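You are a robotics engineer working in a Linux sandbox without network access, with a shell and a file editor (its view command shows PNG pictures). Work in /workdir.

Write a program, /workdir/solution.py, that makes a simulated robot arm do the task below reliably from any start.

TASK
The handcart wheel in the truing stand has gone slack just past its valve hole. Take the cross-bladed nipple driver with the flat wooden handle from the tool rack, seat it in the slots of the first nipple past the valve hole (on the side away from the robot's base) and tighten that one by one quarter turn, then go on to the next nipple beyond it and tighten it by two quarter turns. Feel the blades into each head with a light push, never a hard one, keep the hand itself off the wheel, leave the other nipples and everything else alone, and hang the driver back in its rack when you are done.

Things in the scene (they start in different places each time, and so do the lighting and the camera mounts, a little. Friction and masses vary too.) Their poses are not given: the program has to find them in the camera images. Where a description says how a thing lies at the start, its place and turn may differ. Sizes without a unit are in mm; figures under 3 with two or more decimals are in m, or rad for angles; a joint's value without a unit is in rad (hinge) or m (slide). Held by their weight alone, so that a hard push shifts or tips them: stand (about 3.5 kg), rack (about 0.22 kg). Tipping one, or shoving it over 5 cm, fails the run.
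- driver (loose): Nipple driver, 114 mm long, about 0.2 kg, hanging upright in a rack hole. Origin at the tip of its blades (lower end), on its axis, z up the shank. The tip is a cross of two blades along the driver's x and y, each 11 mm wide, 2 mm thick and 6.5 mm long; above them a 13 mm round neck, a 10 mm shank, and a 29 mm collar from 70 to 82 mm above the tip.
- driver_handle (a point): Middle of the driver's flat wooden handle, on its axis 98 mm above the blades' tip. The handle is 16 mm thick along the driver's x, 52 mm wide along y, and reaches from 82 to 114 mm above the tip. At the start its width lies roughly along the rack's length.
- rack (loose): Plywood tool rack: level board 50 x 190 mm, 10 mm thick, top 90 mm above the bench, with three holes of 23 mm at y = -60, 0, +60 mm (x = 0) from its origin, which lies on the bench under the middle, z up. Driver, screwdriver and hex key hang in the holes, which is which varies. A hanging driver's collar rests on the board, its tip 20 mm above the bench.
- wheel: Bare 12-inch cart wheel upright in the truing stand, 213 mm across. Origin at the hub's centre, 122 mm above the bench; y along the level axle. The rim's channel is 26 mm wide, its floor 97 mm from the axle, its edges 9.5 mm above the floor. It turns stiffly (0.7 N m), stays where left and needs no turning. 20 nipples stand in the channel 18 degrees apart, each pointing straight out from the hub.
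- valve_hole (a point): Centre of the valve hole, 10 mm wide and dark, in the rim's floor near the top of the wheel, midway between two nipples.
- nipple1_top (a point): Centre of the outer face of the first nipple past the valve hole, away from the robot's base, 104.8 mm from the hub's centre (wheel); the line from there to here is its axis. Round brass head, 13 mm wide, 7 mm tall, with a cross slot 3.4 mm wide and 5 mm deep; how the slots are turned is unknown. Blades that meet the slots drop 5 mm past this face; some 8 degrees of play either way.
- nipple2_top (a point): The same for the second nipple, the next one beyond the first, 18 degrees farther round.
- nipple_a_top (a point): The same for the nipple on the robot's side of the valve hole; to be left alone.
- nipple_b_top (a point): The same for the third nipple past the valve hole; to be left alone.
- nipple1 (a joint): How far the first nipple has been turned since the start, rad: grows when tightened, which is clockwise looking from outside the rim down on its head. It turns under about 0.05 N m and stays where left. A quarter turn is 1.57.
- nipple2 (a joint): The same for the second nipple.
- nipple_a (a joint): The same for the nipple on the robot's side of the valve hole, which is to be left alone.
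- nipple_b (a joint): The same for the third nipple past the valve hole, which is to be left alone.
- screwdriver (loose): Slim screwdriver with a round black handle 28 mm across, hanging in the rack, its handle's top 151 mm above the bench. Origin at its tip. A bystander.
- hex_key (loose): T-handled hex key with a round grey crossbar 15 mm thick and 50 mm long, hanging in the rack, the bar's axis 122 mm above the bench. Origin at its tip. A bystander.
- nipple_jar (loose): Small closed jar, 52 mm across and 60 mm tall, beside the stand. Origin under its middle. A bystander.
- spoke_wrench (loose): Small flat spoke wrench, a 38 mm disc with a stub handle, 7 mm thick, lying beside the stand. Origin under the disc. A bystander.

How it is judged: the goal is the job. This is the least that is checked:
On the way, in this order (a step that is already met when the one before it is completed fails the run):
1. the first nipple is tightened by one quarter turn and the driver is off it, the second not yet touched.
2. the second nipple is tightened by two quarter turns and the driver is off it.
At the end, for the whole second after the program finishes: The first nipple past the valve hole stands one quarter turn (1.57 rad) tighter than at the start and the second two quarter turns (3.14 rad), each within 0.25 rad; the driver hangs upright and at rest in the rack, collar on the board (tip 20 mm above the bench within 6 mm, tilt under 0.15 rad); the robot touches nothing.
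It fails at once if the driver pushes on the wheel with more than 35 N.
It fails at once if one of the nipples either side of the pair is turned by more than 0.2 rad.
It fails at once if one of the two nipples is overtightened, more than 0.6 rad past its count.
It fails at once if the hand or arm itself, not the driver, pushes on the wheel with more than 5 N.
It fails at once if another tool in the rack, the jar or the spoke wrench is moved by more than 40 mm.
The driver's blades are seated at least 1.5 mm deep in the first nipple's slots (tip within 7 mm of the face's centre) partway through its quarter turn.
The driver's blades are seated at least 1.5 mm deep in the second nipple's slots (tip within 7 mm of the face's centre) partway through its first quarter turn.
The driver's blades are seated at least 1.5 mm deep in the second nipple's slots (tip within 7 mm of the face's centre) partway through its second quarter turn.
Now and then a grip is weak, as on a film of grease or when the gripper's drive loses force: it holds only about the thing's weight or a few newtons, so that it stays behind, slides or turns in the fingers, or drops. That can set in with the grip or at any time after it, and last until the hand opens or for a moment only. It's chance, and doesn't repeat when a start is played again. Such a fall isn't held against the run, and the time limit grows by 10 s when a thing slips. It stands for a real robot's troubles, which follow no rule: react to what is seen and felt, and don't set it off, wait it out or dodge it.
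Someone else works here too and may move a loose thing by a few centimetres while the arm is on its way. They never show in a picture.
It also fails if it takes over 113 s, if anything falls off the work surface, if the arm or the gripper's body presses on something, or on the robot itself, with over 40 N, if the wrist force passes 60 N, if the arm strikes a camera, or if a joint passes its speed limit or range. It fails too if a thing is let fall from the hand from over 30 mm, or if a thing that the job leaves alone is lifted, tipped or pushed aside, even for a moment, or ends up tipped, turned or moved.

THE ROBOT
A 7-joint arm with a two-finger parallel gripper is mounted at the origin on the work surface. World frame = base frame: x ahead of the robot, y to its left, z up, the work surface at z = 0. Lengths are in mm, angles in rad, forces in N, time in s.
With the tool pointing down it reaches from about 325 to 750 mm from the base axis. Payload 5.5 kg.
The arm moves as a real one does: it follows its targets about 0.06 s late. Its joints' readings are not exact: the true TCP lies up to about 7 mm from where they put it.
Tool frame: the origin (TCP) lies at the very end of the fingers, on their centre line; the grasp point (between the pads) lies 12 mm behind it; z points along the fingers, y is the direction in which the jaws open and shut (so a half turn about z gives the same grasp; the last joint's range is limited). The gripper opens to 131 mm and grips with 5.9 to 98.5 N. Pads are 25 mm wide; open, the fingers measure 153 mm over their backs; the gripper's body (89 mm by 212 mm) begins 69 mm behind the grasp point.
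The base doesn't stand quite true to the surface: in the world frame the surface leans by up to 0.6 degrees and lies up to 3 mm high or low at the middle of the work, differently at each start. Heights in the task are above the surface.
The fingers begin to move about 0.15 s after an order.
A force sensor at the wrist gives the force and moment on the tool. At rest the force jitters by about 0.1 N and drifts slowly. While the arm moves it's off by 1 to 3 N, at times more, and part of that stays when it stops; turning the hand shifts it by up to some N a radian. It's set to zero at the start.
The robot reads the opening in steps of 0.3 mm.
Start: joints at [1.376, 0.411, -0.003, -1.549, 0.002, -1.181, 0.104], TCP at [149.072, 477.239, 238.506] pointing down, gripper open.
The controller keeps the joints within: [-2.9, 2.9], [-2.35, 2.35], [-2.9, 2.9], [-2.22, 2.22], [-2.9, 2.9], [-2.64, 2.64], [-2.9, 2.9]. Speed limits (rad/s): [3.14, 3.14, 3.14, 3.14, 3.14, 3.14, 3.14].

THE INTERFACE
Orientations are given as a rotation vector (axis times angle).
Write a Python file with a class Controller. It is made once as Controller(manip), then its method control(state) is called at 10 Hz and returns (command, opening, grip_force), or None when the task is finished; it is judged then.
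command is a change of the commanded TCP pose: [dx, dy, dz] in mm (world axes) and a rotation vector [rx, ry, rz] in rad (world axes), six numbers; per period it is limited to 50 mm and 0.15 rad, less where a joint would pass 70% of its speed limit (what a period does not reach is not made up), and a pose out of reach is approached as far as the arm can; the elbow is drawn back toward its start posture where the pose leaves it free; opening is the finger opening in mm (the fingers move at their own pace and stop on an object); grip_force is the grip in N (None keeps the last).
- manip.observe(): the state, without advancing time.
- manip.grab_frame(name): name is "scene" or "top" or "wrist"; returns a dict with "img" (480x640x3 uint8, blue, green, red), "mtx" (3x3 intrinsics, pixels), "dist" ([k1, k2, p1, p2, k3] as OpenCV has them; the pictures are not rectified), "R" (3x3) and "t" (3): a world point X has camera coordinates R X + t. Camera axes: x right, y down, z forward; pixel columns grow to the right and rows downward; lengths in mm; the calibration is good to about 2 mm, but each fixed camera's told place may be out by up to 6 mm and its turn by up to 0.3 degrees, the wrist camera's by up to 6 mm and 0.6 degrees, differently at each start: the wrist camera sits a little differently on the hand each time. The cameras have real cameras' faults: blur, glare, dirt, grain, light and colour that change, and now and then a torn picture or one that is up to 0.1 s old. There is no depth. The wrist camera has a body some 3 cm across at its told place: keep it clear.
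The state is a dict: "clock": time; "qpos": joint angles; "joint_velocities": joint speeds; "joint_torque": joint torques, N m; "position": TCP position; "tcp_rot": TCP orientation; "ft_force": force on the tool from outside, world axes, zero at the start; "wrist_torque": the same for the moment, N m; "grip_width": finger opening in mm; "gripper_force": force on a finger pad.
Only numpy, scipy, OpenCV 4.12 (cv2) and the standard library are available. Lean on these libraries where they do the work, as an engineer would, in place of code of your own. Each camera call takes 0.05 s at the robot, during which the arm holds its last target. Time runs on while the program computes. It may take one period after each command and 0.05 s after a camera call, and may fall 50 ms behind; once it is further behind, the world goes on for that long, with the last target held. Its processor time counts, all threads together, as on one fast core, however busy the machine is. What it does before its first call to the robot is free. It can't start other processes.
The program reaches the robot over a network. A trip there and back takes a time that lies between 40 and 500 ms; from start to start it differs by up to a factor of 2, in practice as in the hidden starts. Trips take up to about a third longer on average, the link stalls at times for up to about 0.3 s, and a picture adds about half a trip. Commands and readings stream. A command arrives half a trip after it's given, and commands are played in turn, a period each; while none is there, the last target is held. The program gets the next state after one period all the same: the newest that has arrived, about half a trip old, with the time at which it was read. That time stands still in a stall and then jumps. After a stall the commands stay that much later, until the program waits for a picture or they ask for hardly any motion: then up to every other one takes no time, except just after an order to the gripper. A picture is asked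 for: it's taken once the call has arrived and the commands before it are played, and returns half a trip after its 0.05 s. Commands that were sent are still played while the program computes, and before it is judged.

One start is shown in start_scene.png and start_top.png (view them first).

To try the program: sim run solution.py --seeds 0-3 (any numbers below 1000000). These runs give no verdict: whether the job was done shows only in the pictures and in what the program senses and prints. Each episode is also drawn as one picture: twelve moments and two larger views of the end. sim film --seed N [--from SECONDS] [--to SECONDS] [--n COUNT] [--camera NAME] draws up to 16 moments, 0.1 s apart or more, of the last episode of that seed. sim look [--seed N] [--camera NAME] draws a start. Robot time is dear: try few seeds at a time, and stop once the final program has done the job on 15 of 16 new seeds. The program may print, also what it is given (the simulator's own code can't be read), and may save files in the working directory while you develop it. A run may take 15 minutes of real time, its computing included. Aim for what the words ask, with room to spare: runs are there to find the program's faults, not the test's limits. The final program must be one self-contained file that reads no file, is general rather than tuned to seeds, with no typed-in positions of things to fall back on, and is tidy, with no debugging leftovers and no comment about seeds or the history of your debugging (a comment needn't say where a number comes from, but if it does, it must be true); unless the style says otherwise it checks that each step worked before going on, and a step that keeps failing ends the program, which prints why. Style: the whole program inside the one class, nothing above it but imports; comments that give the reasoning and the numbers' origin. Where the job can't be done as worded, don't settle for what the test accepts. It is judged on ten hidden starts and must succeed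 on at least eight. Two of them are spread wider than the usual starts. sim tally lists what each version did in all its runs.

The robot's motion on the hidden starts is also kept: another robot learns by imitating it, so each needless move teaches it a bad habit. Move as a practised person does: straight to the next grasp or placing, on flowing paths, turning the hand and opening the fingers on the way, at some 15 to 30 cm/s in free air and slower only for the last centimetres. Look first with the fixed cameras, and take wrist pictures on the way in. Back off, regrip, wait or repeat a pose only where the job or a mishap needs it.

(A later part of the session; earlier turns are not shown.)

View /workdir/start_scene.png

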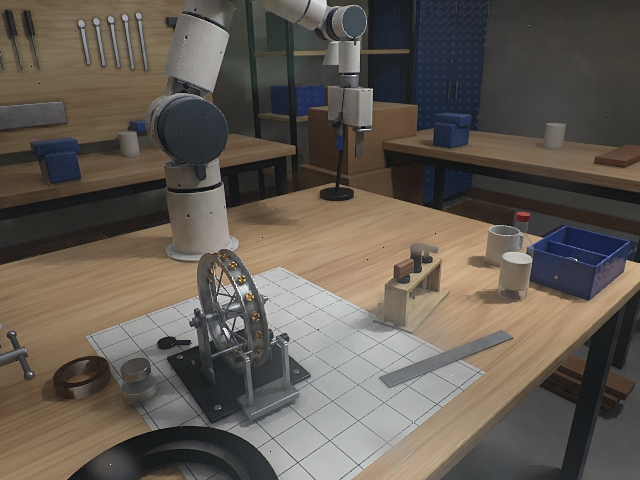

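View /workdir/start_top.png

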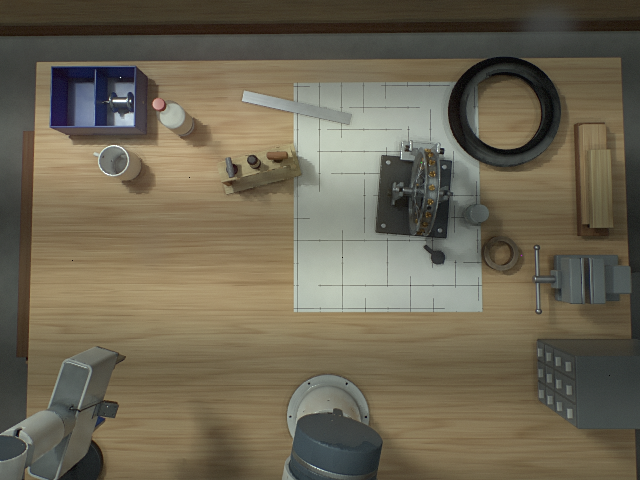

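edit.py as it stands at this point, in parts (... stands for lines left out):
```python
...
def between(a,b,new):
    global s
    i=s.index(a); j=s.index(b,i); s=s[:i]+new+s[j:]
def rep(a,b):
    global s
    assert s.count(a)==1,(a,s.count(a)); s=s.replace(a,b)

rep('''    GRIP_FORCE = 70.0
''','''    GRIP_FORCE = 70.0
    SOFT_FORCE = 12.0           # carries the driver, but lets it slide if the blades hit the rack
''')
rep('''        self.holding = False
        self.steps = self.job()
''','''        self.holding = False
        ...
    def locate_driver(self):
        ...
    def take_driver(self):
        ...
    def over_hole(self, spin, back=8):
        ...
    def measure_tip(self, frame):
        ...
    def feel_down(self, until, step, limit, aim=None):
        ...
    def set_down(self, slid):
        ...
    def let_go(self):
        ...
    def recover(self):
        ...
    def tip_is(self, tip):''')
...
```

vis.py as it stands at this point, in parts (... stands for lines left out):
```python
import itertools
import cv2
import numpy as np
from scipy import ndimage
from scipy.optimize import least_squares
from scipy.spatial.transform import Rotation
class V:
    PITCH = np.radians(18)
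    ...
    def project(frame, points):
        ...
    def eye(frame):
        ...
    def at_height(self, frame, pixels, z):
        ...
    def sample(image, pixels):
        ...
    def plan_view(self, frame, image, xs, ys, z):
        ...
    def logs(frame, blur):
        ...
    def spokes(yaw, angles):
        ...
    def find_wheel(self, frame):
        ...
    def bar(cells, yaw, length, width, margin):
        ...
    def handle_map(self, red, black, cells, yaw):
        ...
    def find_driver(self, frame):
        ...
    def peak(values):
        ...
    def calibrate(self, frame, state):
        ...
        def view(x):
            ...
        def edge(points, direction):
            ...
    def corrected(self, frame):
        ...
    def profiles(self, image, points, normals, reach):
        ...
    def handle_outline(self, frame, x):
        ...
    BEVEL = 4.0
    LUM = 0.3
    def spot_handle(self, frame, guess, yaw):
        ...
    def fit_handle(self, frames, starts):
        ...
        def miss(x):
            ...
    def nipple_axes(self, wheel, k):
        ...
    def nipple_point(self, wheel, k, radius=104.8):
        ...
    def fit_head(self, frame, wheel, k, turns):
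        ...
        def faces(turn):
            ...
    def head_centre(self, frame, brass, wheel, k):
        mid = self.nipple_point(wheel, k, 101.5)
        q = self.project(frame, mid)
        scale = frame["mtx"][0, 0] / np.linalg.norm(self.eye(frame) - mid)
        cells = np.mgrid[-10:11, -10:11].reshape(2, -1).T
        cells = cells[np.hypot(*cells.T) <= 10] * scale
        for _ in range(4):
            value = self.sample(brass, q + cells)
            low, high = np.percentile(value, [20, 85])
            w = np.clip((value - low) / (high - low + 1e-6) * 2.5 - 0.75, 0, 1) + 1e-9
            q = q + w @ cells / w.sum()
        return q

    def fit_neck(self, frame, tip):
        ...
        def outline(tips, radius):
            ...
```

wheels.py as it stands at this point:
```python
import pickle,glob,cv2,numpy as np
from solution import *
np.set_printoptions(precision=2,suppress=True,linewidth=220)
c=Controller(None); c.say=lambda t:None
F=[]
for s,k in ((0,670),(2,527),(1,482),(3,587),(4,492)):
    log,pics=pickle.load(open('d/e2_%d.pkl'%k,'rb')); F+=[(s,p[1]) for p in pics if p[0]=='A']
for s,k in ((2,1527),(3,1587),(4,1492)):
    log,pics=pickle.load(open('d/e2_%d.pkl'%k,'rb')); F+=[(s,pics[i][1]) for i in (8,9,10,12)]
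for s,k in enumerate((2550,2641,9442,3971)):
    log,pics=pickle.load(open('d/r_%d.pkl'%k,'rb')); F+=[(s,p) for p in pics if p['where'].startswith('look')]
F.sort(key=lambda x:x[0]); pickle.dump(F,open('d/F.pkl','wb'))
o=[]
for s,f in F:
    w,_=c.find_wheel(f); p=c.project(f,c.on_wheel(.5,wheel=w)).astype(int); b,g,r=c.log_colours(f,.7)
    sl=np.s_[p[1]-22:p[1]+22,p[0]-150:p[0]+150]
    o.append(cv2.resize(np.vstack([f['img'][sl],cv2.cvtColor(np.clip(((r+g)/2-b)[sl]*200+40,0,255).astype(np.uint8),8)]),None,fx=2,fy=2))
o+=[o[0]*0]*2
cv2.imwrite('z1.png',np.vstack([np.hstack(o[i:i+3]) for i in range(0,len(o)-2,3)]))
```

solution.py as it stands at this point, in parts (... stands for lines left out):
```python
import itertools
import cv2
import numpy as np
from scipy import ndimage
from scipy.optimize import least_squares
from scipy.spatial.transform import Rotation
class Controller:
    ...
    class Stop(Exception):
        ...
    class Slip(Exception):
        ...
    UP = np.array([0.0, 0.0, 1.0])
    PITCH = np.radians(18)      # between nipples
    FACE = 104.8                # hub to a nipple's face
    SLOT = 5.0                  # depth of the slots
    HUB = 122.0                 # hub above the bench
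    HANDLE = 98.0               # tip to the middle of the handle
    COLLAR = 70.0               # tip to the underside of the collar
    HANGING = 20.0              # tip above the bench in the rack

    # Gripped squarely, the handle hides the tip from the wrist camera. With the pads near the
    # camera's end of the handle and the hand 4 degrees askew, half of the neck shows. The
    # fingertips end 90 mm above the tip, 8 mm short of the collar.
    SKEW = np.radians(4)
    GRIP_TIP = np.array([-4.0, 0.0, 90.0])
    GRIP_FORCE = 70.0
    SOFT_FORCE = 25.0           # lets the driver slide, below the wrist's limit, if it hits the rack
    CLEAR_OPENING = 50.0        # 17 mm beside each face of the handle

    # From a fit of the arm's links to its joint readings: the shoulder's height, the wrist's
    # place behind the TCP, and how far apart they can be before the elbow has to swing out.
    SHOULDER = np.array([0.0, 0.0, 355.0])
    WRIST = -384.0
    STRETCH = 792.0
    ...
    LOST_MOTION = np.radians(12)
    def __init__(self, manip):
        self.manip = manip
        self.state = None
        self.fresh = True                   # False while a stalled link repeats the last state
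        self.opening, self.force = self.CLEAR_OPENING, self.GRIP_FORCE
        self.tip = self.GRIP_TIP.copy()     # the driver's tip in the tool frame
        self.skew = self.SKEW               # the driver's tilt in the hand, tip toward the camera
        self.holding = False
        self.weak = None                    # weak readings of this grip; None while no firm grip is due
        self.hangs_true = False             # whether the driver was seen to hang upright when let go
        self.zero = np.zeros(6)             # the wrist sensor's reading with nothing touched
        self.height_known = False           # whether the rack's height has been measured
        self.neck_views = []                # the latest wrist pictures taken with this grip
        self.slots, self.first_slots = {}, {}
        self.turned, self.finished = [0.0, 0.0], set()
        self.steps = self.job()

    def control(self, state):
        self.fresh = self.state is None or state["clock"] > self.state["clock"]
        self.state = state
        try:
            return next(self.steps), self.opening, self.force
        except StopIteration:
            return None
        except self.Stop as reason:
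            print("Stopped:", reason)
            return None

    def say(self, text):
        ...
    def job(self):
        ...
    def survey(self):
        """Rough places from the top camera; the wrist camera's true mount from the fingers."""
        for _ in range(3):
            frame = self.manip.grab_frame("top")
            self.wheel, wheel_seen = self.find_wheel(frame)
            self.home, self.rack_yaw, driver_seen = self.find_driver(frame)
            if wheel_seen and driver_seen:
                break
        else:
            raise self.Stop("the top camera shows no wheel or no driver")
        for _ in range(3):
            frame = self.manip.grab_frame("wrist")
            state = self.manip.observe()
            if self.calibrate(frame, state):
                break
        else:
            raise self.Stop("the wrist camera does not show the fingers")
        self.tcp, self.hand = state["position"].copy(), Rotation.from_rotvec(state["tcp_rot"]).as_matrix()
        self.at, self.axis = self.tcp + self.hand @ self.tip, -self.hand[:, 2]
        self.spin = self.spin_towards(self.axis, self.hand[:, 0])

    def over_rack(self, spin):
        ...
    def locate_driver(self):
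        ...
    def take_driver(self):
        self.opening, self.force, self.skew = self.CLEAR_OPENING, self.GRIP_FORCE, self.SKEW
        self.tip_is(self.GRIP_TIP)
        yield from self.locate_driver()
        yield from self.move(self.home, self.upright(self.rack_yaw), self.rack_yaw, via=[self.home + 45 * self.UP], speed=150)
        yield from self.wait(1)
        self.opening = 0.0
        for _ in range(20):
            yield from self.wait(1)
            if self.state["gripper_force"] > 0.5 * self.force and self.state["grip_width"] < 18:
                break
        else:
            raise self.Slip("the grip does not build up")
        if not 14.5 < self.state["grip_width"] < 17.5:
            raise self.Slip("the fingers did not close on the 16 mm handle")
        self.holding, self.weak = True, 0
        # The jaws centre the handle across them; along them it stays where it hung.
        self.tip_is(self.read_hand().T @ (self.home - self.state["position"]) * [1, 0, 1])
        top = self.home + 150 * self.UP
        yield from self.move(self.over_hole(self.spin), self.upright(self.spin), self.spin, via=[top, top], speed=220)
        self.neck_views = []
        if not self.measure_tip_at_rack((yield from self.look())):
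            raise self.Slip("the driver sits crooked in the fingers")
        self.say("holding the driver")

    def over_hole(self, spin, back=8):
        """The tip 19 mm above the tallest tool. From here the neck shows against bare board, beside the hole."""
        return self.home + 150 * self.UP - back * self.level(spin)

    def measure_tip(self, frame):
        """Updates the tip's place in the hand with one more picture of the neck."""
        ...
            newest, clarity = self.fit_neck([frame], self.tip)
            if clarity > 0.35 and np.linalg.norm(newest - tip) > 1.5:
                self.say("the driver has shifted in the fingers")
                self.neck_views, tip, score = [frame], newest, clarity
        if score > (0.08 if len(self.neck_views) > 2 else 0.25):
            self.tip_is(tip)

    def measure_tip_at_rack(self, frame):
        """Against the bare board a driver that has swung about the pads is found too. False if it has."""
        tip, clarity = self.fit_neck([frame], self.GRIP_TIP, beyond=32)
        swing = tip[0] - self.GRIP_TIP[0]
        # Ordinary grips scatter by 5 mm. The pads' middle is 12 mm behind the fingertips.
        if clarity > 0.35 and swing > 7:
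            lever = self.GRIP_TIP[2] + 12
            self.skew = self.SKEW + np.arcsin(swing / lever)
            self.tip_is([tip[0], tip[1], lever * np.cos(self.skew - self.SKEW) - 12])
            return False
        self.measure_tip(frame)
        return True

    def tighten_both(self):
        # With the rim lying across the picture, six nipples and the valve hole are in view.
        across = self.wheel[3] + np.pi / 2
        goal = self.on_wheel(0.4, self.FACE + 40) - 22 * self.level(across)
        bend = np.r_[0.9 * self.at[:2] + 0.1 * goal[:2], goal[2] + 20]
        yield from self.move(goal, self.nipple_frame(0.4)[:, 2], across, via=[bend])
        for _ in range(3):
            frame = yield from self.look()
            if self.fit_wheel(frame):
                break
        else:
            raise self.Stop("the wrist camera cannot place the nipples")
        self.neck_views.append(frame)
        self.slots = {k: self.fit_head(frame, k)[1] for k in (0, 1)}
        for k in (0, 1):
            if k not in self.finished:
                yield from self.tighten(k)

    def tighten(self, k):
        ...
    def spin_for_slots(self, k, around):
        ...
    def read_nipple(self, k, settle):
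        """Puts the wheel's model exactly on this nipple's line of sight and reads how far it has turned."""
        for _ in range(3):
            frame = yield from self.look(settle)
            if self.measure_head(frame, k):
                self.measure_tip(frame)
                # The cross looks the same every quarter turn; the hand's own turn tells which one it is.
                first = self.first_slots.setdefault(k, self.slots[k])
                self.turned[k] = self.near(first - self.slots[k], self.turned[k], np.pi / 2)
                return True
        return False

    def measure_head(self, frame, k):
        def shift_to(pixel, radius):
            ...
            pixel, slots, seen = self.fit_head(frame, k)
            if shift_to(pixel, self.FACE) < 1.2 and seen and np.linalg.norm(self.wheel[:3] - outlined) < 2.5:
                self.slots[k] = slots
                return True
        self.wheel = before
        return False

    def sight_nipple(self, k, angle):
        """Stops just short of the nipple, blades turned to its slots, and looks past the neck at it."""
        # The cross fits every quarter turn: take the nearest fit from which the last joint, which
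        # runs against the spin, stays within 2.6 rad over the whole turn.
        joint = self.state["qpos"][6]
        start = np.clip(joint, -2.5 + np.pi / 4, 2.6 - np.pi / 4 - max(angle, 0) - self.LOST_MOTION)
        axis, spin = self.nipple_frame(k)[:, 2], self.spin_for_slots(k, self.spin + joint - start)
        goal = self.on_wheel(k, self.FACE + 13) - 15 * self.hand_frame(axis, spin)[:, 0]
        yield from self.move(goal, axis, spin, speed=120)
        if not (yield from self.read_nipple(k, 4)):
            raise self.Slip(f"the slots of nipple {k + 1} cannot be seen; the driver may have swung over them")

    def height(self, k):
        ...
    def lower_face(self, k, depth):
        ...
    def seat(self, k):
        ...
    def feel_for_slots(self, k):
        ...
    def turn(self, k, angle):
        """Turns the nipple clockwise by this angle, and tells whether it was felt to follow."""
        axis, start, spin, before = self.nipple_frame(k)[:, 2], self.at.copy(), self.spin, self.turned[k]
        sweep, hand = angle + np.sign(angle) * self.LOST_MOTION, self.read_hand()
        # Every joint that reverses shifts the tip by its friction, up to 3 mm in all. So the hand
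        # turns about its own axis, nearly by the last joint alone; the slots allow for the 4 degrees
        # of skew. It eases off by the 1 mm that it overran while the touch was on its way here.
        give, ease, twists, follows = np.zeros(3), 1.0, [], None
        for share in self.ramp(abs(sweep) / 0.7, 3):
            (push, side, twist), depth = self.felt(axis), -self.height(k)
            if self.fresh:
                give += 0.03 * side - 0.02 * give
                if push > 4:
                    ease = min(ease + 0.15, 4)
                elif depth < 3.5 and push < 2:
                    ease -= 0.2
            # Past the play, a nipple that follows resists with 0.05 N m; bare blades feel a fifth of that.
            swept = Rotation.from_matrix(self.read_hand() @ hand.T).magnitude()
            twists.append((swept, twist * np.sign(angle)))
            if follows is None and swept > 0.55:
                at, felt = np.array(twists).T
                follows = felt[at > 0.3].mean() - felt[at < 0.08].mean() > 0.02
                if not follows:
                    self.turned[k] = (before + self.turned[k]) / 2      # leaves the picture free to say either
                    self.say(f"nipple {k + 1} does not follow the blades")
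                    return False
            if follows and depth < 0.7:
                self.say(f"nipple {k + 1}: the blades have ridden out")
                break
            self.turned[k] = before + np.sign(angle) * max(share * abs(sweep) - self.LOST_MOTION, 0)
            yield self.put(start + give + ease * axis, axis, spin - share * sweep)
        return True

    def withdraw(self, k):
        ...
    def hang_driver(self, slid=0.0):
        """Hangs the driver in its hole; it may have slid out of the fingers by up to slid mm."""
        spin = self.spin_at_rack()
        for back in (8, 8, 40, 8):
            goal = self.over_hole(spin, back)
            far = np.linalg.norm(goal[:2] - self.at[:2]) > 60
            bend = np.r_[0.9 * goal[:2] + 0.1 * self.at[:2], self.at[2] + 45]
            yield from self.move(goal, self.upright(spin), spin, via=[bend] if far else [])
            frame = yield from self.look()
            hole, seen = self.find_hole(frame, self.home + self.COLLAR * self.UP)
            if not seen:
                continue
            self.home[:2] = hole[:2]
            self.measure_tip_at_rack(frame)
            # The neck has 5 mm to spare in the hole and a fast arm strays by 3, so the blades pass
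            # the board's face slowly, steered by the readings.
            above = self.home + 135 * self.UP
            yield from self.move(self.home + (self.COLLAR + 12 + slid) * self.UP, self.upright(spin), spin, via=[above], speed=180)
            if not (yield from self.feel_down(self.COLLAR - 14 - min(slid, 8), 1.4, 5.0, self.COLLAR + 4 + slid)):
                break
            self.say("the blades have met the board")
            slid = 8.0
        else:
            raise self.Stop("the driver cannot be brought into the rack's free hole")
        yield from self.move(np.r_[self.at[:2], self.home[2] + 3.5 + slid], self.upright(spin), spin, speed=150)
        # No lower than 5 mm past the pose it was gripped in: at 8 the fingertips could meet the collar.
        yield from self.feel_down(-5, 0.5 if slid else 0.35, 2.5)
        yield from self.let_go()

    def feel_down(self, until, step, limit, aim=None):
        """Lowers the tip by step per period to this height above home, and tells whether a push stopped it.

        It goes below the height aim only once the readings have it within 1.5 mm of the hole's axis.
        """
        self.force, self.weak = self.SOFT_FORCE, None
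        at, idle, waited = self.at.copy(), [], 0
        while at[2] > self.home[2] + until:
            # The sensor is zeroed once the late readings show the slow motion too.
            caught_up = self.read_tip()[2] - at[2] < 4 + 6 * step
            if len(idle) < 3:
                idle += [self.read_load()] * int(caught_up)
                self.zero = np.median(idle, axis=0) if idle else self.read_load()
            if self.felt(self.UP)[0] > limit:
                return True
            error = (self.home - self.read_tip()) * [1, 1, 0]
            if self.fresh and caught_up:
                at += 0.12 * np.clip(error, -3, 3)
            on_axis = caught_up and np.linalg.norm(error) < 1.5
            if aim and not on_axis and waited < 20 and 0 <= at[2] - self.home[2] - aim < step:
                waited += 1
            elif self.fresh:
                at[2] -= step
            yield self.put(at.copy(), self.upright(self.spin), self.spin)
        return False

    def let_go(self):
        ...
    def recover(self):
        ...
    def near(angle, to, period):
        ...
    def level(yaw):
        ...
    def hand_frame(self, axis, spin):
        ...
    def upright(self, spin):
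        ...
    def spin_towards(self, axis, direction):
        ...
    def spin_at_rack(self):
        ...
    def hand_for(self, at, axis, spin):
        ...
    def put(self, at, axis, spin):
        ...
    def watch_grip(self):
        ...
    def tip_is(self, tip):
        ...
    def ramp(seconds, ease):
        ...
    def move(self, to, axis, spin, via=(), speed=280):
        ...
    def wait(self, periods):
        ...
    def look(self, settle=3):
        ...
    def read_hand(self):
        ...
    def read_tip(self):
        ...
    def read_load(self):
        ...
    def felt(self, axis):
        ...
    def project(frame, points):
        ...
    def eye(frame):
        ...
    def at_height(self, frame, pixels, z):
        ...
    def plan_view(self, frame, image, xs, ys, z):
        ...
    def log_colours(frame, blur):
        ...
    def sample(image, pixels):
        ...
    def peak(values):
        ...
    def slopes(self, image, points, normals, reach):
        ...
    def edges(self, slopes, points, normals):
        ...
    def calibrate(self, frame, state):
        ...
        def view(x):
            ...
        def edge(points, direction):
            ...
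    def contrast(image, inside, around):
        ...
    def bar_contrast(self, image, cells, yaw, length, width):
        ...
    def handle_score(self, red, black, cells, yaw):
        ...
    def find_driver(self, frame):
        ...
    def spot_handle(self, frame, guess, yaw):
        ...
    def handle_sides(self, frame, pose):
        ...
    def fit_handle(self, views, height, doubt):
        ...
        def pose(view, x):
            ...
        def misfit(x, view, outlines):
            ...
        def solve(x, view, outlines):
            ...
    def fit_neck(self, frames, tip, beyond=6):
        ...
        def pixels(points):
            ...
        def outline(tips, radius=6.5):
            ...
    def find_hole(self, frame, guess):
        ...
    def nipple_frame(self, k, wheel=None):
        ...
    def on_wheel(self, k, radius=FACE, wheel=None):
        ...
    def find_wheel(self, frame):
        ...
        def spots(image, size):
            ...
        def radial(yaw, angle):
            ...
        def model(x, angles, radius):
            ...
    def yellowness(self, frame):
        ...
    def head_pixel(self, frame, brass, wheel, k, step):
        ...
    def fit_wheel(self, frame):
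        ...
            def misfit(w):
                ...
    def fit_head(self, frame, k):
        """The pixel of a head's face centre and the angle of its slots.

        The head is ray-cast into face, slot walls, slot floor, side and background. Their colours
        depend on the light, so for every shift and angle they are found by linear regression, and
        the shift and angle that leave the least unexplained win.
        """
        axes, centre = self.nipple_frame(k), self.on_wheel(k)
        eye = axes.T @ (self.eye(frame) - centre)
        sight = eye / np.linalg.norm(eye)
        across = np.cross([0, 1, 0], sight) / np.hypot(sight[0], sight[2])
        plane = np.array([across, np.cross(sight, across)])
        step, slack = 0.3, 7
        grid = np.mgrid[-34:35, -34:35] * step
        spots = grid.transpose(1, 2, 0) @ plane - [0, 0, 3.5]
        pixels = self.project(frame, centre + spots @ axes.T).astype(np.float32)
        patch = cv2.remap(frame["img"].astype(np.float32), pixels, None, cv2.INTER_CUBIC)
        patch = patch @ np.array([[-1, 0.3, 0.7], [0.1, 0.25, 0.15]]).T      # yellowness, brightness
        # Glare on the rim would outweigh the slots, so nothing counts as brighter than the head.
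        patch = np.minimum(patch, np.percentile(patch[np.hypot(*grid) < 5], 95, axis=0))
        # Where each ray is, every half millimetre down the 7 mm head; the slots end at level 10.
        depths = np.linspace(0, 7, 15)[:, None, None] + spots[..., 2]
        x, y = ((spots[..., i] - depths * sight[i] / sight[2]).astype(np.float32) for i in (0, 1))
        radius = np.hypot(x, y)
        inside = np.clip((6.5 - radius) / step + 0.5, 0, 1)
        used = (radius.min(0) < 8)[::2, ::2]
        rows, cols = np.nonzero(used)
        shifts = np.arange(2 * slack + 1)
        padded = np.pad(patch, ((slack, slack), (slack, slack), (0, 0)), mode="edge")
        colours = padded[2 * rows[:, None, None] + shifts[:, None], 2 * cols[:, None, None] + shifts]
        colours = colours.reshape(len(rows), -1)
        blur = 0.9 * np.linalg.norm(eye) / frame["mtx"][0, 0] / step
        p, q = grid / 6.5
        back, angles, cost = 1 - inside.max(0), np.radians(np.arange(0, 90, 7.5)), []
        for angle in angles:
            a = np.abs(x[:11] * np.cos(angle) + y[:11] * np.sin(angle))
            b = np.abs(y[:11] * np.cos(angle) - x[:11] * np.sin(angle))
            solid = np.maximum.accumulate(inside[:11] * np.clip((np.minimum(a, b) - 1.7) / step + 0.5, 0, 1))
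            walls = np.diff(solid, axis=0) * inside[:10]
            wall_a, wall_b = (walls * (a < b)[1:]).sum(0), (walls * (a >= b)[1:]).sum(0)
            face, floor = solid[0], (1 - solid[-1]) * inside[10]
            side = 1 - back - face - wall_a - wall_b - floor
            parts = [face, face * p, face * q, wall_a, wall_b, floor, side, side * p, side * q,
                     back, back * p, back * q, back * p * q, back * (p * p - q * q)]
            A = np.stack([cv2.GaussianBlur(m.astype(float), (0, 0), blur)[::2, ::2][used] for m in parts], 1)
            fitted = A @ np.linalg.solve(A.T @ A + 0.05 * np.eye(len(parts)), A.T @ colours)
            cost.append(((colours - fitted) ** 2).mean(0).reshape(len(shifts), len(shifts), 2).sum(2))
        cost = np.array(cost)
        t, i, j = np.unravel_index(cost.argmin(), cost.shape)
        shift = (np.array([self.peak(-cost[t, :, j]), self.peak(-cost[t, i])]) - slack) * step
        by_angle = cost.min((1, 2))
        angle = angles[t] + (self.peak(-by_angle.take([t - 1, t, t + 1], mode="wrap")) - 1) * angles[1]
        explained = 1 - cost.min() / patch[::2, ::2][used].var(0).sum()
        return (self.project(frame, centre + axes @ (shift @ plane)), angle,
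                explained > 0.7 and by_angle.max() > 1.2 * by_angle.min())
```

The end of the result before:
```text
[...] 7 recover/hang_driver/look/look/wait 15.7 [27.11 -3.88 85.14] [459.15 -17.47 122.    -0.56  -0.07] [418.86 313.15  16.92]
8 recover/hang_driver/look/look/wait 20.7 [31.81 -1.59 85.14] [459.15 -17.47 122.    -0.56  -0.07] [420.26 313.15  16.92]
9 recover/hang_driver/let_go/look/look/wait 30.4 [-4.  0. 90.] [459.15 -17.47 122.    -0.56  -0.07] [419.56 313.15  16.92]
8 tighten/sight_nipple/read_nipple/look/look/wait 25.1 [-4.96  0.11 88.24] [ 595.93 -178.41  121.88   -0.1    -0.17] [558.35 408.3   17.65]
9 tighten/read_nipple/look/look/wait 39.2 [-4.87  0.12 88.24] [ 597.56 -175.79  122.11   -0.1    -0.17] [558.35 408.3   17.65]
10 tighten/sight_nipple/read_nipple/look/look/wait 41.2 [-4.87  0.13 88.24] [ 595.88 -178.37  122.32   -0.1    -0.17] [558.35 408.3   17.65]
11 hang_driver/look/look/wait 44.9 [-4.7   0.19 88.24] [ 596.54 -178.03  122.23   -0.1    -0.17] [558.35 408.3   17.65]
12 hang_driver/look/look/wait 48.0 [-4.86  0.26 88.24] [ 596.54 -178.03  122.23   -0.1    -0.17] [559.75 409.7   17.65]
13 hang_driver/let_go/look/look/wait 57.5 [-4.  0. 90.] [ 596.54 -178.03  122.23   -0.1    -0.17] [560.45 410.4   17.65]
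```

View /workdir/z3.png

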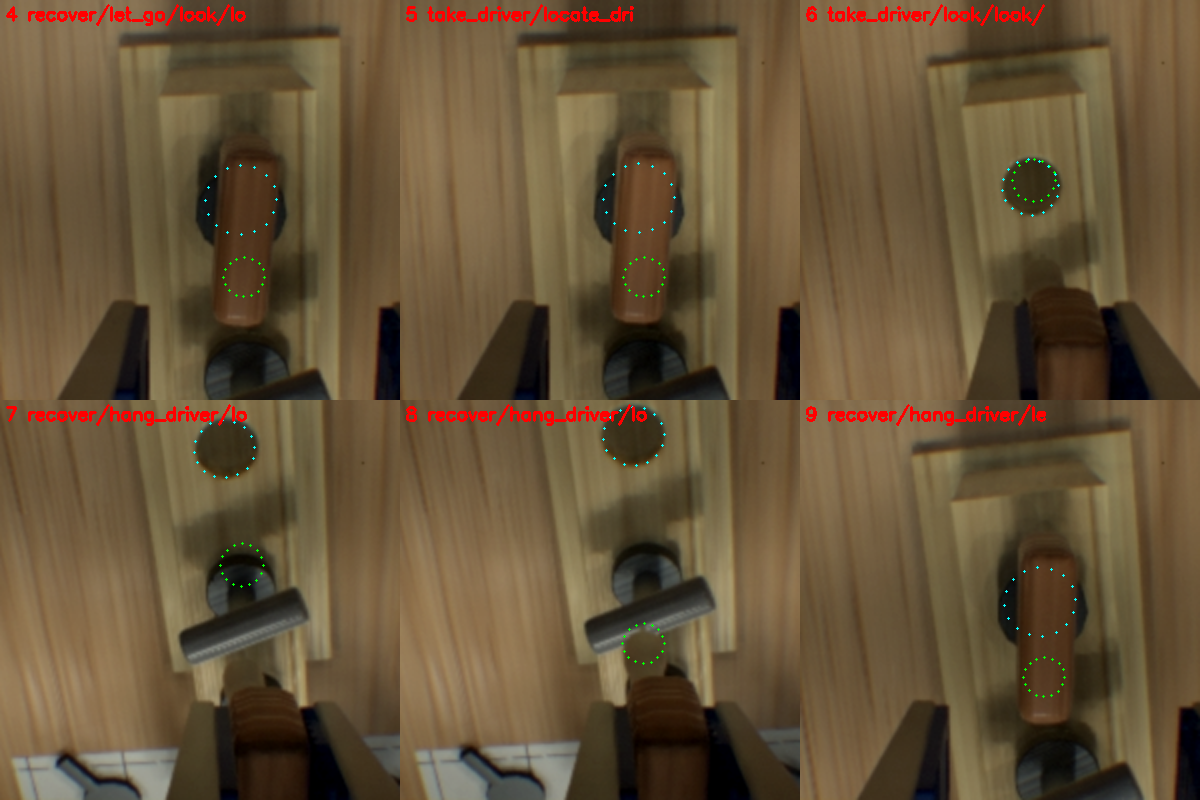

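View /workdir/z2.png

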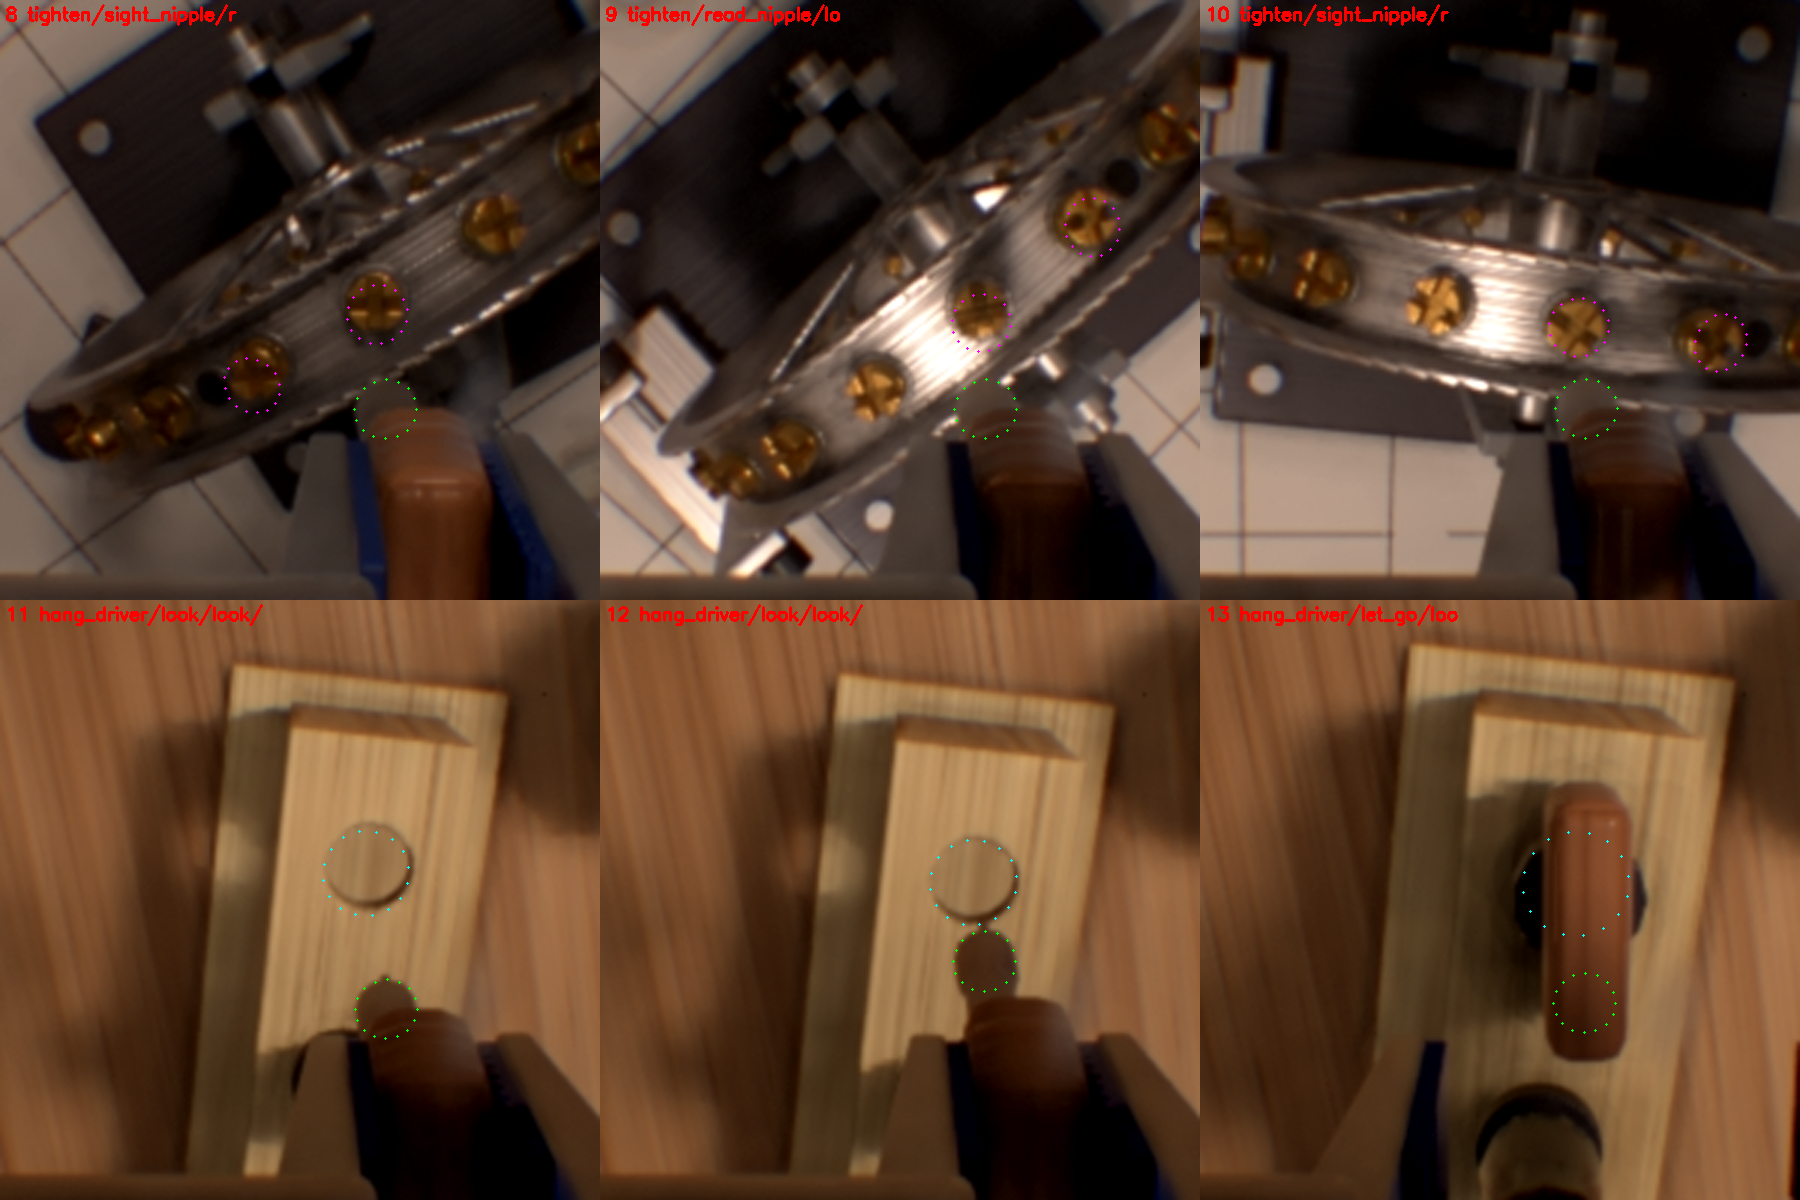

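```bash
cd /workdir && sim film --seed 21 --from 45.5 --to 47.7 --n 12 --camera wrist && python3 -c "
import cv2,glob,os,numpy as np
f=max(glob.glob('pics/part_*_21.png'),key=os.path.getmtime); im=cv2.imread(f); print(im.shape)
c=[cv2.resize(im[r*225+85:r*225+165,q*300+135:q*300+195],None,fx=5,fy=5,interpolation=cv2.INTER_CUBIC) for r in range(3) for q in range(4)]
cv2.imwrite('z2.png',np.vstack([np.hstack(c[:6]),np.hstack(c[6:])]))"; python3 - <<'E'
import pickle,numpy as np
np.set_printoptions(precision=3,suppress=True)
log,pics=pickle.load(open('/workdir/d/r_2805.pkl','rb'))
for l in log:
    if 46.2<l['clock']<48.6: print('%.1f'%l['clock'],l['ft_force'],l['wrist_torque'],l['gripper_force'])
E
```

View /workdir/z2.png

```text
picture: /workdir/pics/part_5_21.png
(675, 1200, 3)
46.3 [ 0.087  1.2   -2.339] [ 0.147 -0.032 -0.002] 69.87967729568481
46.4 [ 0.582  0.319 -1.816] [ 0.115 -0.026  0.   ] 69.87930536270142
46.5 [-0.052 -0.083 -1.281] [ 0.098 -0.027  0.017] 24.891750812530518
46.6 [ 0.521 -0.359 -1.155] [ 0.118 -0.014 -0.004] 24.892013669013977
46.7 [ 0.278  0.03  -0.971] [ 0.063 -0.008 -0.012] 14.927136898040771
46.8 [-0.062 -0.025 -1.242] [ 0.119 -0.01   0.012] 25.000019073486328
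46.9 [ 0.179 -0.21  -1.468] [ 0.105 -0.018 -0.009] 25.000055730342865
47.0 [ 0.293 -0.078 -1.374] [ 0.122 -0.028  0.003] 24.99981701374054
47.1 [ 0.292 -0.145 -0.661] [ 0.095 -0.024  0.004] 25.000000298023224
47.2 [0.158 0.278 4.465] [ 0.052  0.153 -0.004] 25.00040352344513
47.3 [-1.635 -0.637  9.476] [-0.225  0.642 -0.019] 25.012033581733704
47.4 [-2.99  -0.996 15.721] [-0.426  1.113 -0.045] 25.03523737192154
47.5 [-3.73  -1.678 17.286] [-0.578  1.228 -0.061] 25.041704177856445
47.6 [ 0.928  0.238 -2.267] [ 0.2   -0.074 -0.004] 25.000302493572235
47.7 [-0.027  2.417 -4.923] [ 0.213  0.033 -0.007] 24.999776780605316
47.8 [ 0.949 -0.29  -1.449] [ 0.009 -0.086  0.009] 25.000478625297546
47.9 [-0.164 -0.847  0.216] [ 0.056 -0.016 -0.006] 25.000323057174683
48.0 [ 0.761 -0.653 -0.062] [0.101 0.012 0.01 ] 24.999721348285675
48.1 [-0.155 -0.774 -1.24 ] [ 0.039 -0.019 -0.01 ] 25.0001460313797
```

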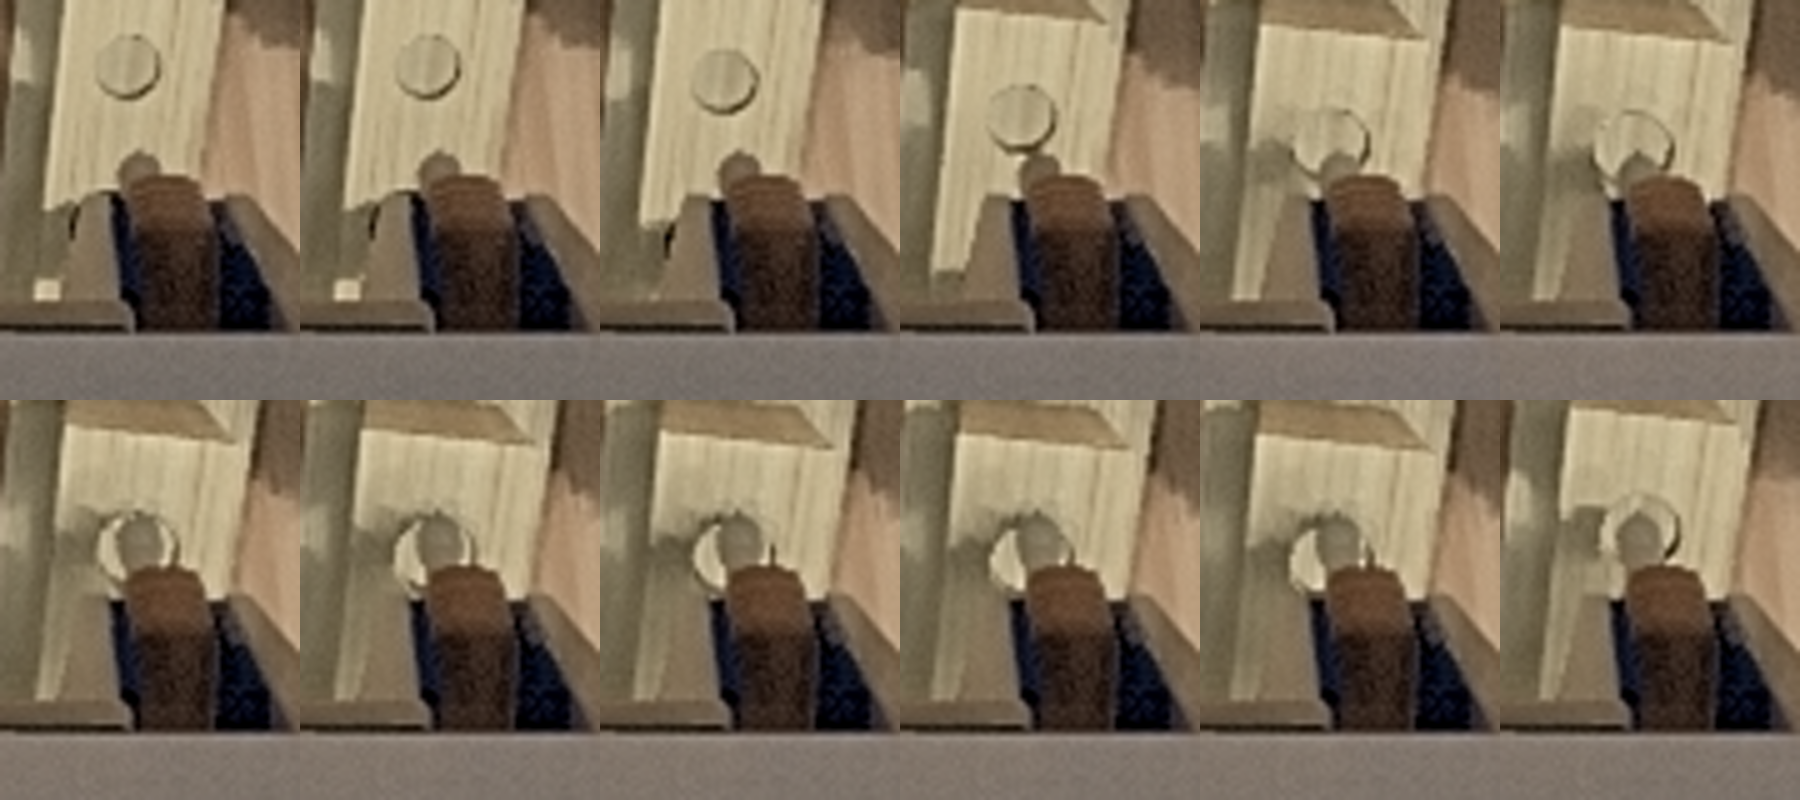

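```bash
cd /workdir && cat > edit8.py <<'E'
exec(open('edit.py').read().split("rep('''    GRIP_FORCE")[0])
rep('''    SOFT_FORCE = 25.0           # lets the driver slide, below the wrist's limit, if it hits the rack
''','')
rep('''        self.opening, self.force = self.CLEAR_OPENING, self.GRIP_FORCE
        self.tip =''','''        self.opening = self.CLEAR_OPENING
        self.tip =''')
rep("self.opening, self.force\n        except Stop","self.opening, self.GRIP_FORCE\n        except Stop")
rep("self.opening, self.force, self.skew = self.CLEAR_OPENING, self.GRIP_FORCE, self.SKEW","self.opening, self.skew = self.CLEAR_OPENING, self.SKEW")
rep("0.5 * self.force","0.5 * self.GRIP_FORCE")
rep('''        self.force, self.weak = self.SOFT_FORCE, None
''','')
between('    def measure_tip_at_rack','    def tighten_both','''    def has_swung(self, frame):
        """Whether the driver has swung about the pads; if so, its tilt is allowed for from now on."""
        # Ordinary grips scatter by 5 mm. Beyond 21 the round hole in the board could pass for the neck.
        tip, clarity = self.fit_neck([frame], self.GRIP_TIP, beyond=21)
        swing, lever = tip[0] - self.GRIP_TIP[0], self.GRIP_TIP[2] + 12     # to the middle of the pads
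        if clarity < 0.35 or swing < 7:
            return False
        self.skew, self.neck_views = self.SKEW + np.arcsin(swing / lever), []
        self.tip_is([tip[0], tip[1], lever * np.cos(self.skew - self.SKEW) - 12])
        return True

''')
rep('''        self.neck_views = []
        if not self.measure_tip_at_rack((yield from self.look())):
            raise self.Slip("the driver sits crooked in the fingers")
''','''        self.neck_views = []
        frame = yield from self.look()
        if self.has_swung(frame):
            raise self.Slip("the driver sits crooked in the fingers")
        self.measure_tip(frame)
''')
between('''        for back in (8, 8, 40, 8):''','''            far = np''','''        for _ in range(4):
            goal = self.over_hole(spin)
''')
rep("def over_hole(self, spin, back=8):","def over_hole(self, spin):")
rep("150 * self.UP - back * self.level(spin)","150 * self.UP - 8 * self.level(spin)")
between('''            self.measure_tip_at_rack(frame)''','''                break
            self.say("the blades have met''','''            if self.skew != self.SKEW or not self.has_swung(frame):
                self.measure_tip(frame)
            # The neck has 5 mm to spare in the hole and a fast arm strays by 3, so blades and neck
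            # enter it steered by the readings, at 8 mm/s, from which a miss is stopped below 45 N.
            above, board = self.home + 135 * self.UP, self.home + self.COLLAR * self.UP
            yield from self.move(board + (9 + slid) * self.UP, self.upright(spin), spin, via=[above], speed=180)
            if not (yield from self.feel_down(self.COLLAR - 12, 0.8, 3.5, aim=self.COLLAR + 4 + slid)):
''')
rep('''            self.say("the blades have met the board")
            slid = 8.0
''','''            self.say("the blades have met the board")
''')
rep("self.home[2] + 3.5 + slid]","self.home[2] + 3 + slid]")
rep("0.5 if slid else 0.35, 2.5)","0.45 if slid else 0.3, 2.2)")
rep('''        give, ease, twists, follows = np.zeros(3), 1.0, [], None''','''        give, ease, twists, follows = np.zeros(3), 0.5, [], None''')
rep('''It eases off by the 1 mm that it overran while the touch was on its way here.''','''It eases off the floor by little, because the tip may also jump 2 mm outward.''')
rep('''                if push > 4:
                    ease = min(ease + 0.15, 4)''','''                if push > 6:
                    ease = min(ease + 0.15, 4)''')
rep('''        for _ in range(3):
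            yield from self.sight_nipple(k, count - self.turned[k])''','''        for attempt in range(3):
            yield from self.sight_nipple(k, count - self.turned[k], attempt > 0)''')
rep("def sight_nipple(self, k, angle):","def sight_nipple(self, k, angle, anew):")
rep('''        # runs against the spin, stays within 2.6 rad over the whole turn.
''','''        # runs against the spin, stays within 2.6 rad over the whole turn. A new try starts a
        # quarter turn back, so that glare which misled the last picture falls elsewhere.
''')
rep("start = np.clip(joint, -2.5","start = np.clip(joint - anew * np.pi / 2, -2.5")
rep('''                first = self.first_slots.setdefault(k, self.slots[k])
                self.turned[k] = self.near(first - self.slots[k], self.turned[k], np.pi / 2)
''','''                if self.turned[k] == 0:
                    self.first_slots[k] = self.slots[k]
                self.turned[k] = self.near(self.first_slots[k] - self.slots[k], self.turned[k], np.pi / 2)
''')
open('solution.py','w').write(s)
E
python3 edit8.py; grep -n "self.force" solution.py; cat > t3.py <<'E'
import pickle,sys,numpy as np,glob,re
src=open('solution.py').read().replace("        return (self.project(frame, centre + axes @ (shift @ plane)), angle,","        self.dbg=(explained,by_angle.max()/by_angle.min(),by_angle/by_angle.min())\n        return (self.project(frame, centre + axes @ (shift @ plane)), angle,")
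exec(src); np.set_printoptions(precision=2,suppress=True,linewidth=200)
c=Controller(None); Q=[]; W=[]
for f in sorted(glob.glob('old/r_*.pkl'))+['d/r_%d.pkl'%k for k in (2805,437,4926,7553)]:
    log,pics=pickle.load(open(f,'rb'))
    for n,p in enumerate(pics):
        if 'tip' not in p: continue
        if ('nipple' in p['where'] or 'check' in p['where']) and not ('7553' in f and n>12) and not ('old/r_2805' in f and n>11):
            k=int(np.argmin([np.linalg.norm(p['tcp']+p['hand']@p['tip']+15*p['hand'][:,0]-c.on_wheel(k,120,wheel=p['wheel'])) for k in (0,1)]))
            c.wheel=p['wheel'].copy(); c.measure_head(p,k); Q.append((round(c.dbg[1],2),round(c.dbg[0],2),f,n,c.dbg[2]))
        if p['where'].startswith(('hang','take','rec')) and log[p['i']-1]['grip_width']<18 and p['tip'][0]<10:
            t,sc=c.fit_neck([p],c.GRIP_TIP,21)
            if t[0]>3: print(f,n,t,sc)
for q in sorted(Q,key=lambda q:q[0])[:8]: print(*q)
print(np.percentile([q[0] for q in Q],[10,50]),np.percentile([q[1] for q in Q],[0,10,50]))
E
python3 t3.py
```

```text
old/r_2359.pkl 10 [ 9.86  1.73 90.  ] 0.12905233
old/r_3343.pkl 11 [ 4.96 -0.51 90.  ] 0.5543045
old/r_4926.pkl 12 [ 9.19  0.7  90.  ] 0.30114475
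old/r_4926.pkl 13 [ 6.58  1.77 90.  ] 0.22770858
old/r_7553.pkl 17 [ 5.11 -1.25 90.  ] 0.15737931
d/r_2805.pkl 12 [ 4.88 -0.19 90.  ] 0.6509909
1.27 0.81 old/r_2805.pkl 11 [1.02 1.03 1.02 1.03 1.12 1.23 1.27 1.16 1.03 1.   1.04 1.  ]
1.53 0.86 old/r_2805.pkl 6 [1.41 1.49 1.49 1.47 1.49 1.53 1.5  1.31 1.09 1.   1.06 1.23]
1.63 0.88 old/r_2805.pkl 10 [1.58 1.63 1.6  1.52 1.43 1.35 1.24 1.13 1.   1.15 1.36 1.48]
1.64 0.86 old/r_8044.pkl 6 [1.43 1.36 1.24 1.   1.02 1.43 1.52 1.48 1.57 1.64 1.62 1.53]
1.64 0.86 d/r_2805.pkl 9 [1.06 1.   1.05 1.15 1.26 1.42 1.58 1.64 1.61 1.5  1.33 1.18]
1.75 0.9 old/r_2359.pkl 9 [1.73 1.75 1.57 1.51 1.64 1.74 1.75 1.6  1.25 1.   1.1  1.46]
1.75 0.88 d/r_2805.pkl 8 [1.66 1.75 1.75 1.68 1.67 1.71 1.6  1.24 1.   1.08 1.33 1.53]
1.76 0.91 old/r_2805.pkl 9 [1.61 1.66 1.72 1.74 1.76 1.75 1.58 1.25 1.   1.15 1.39 1.54]
[1.8  2.28] [0.81 0.87 0.9 ]
```

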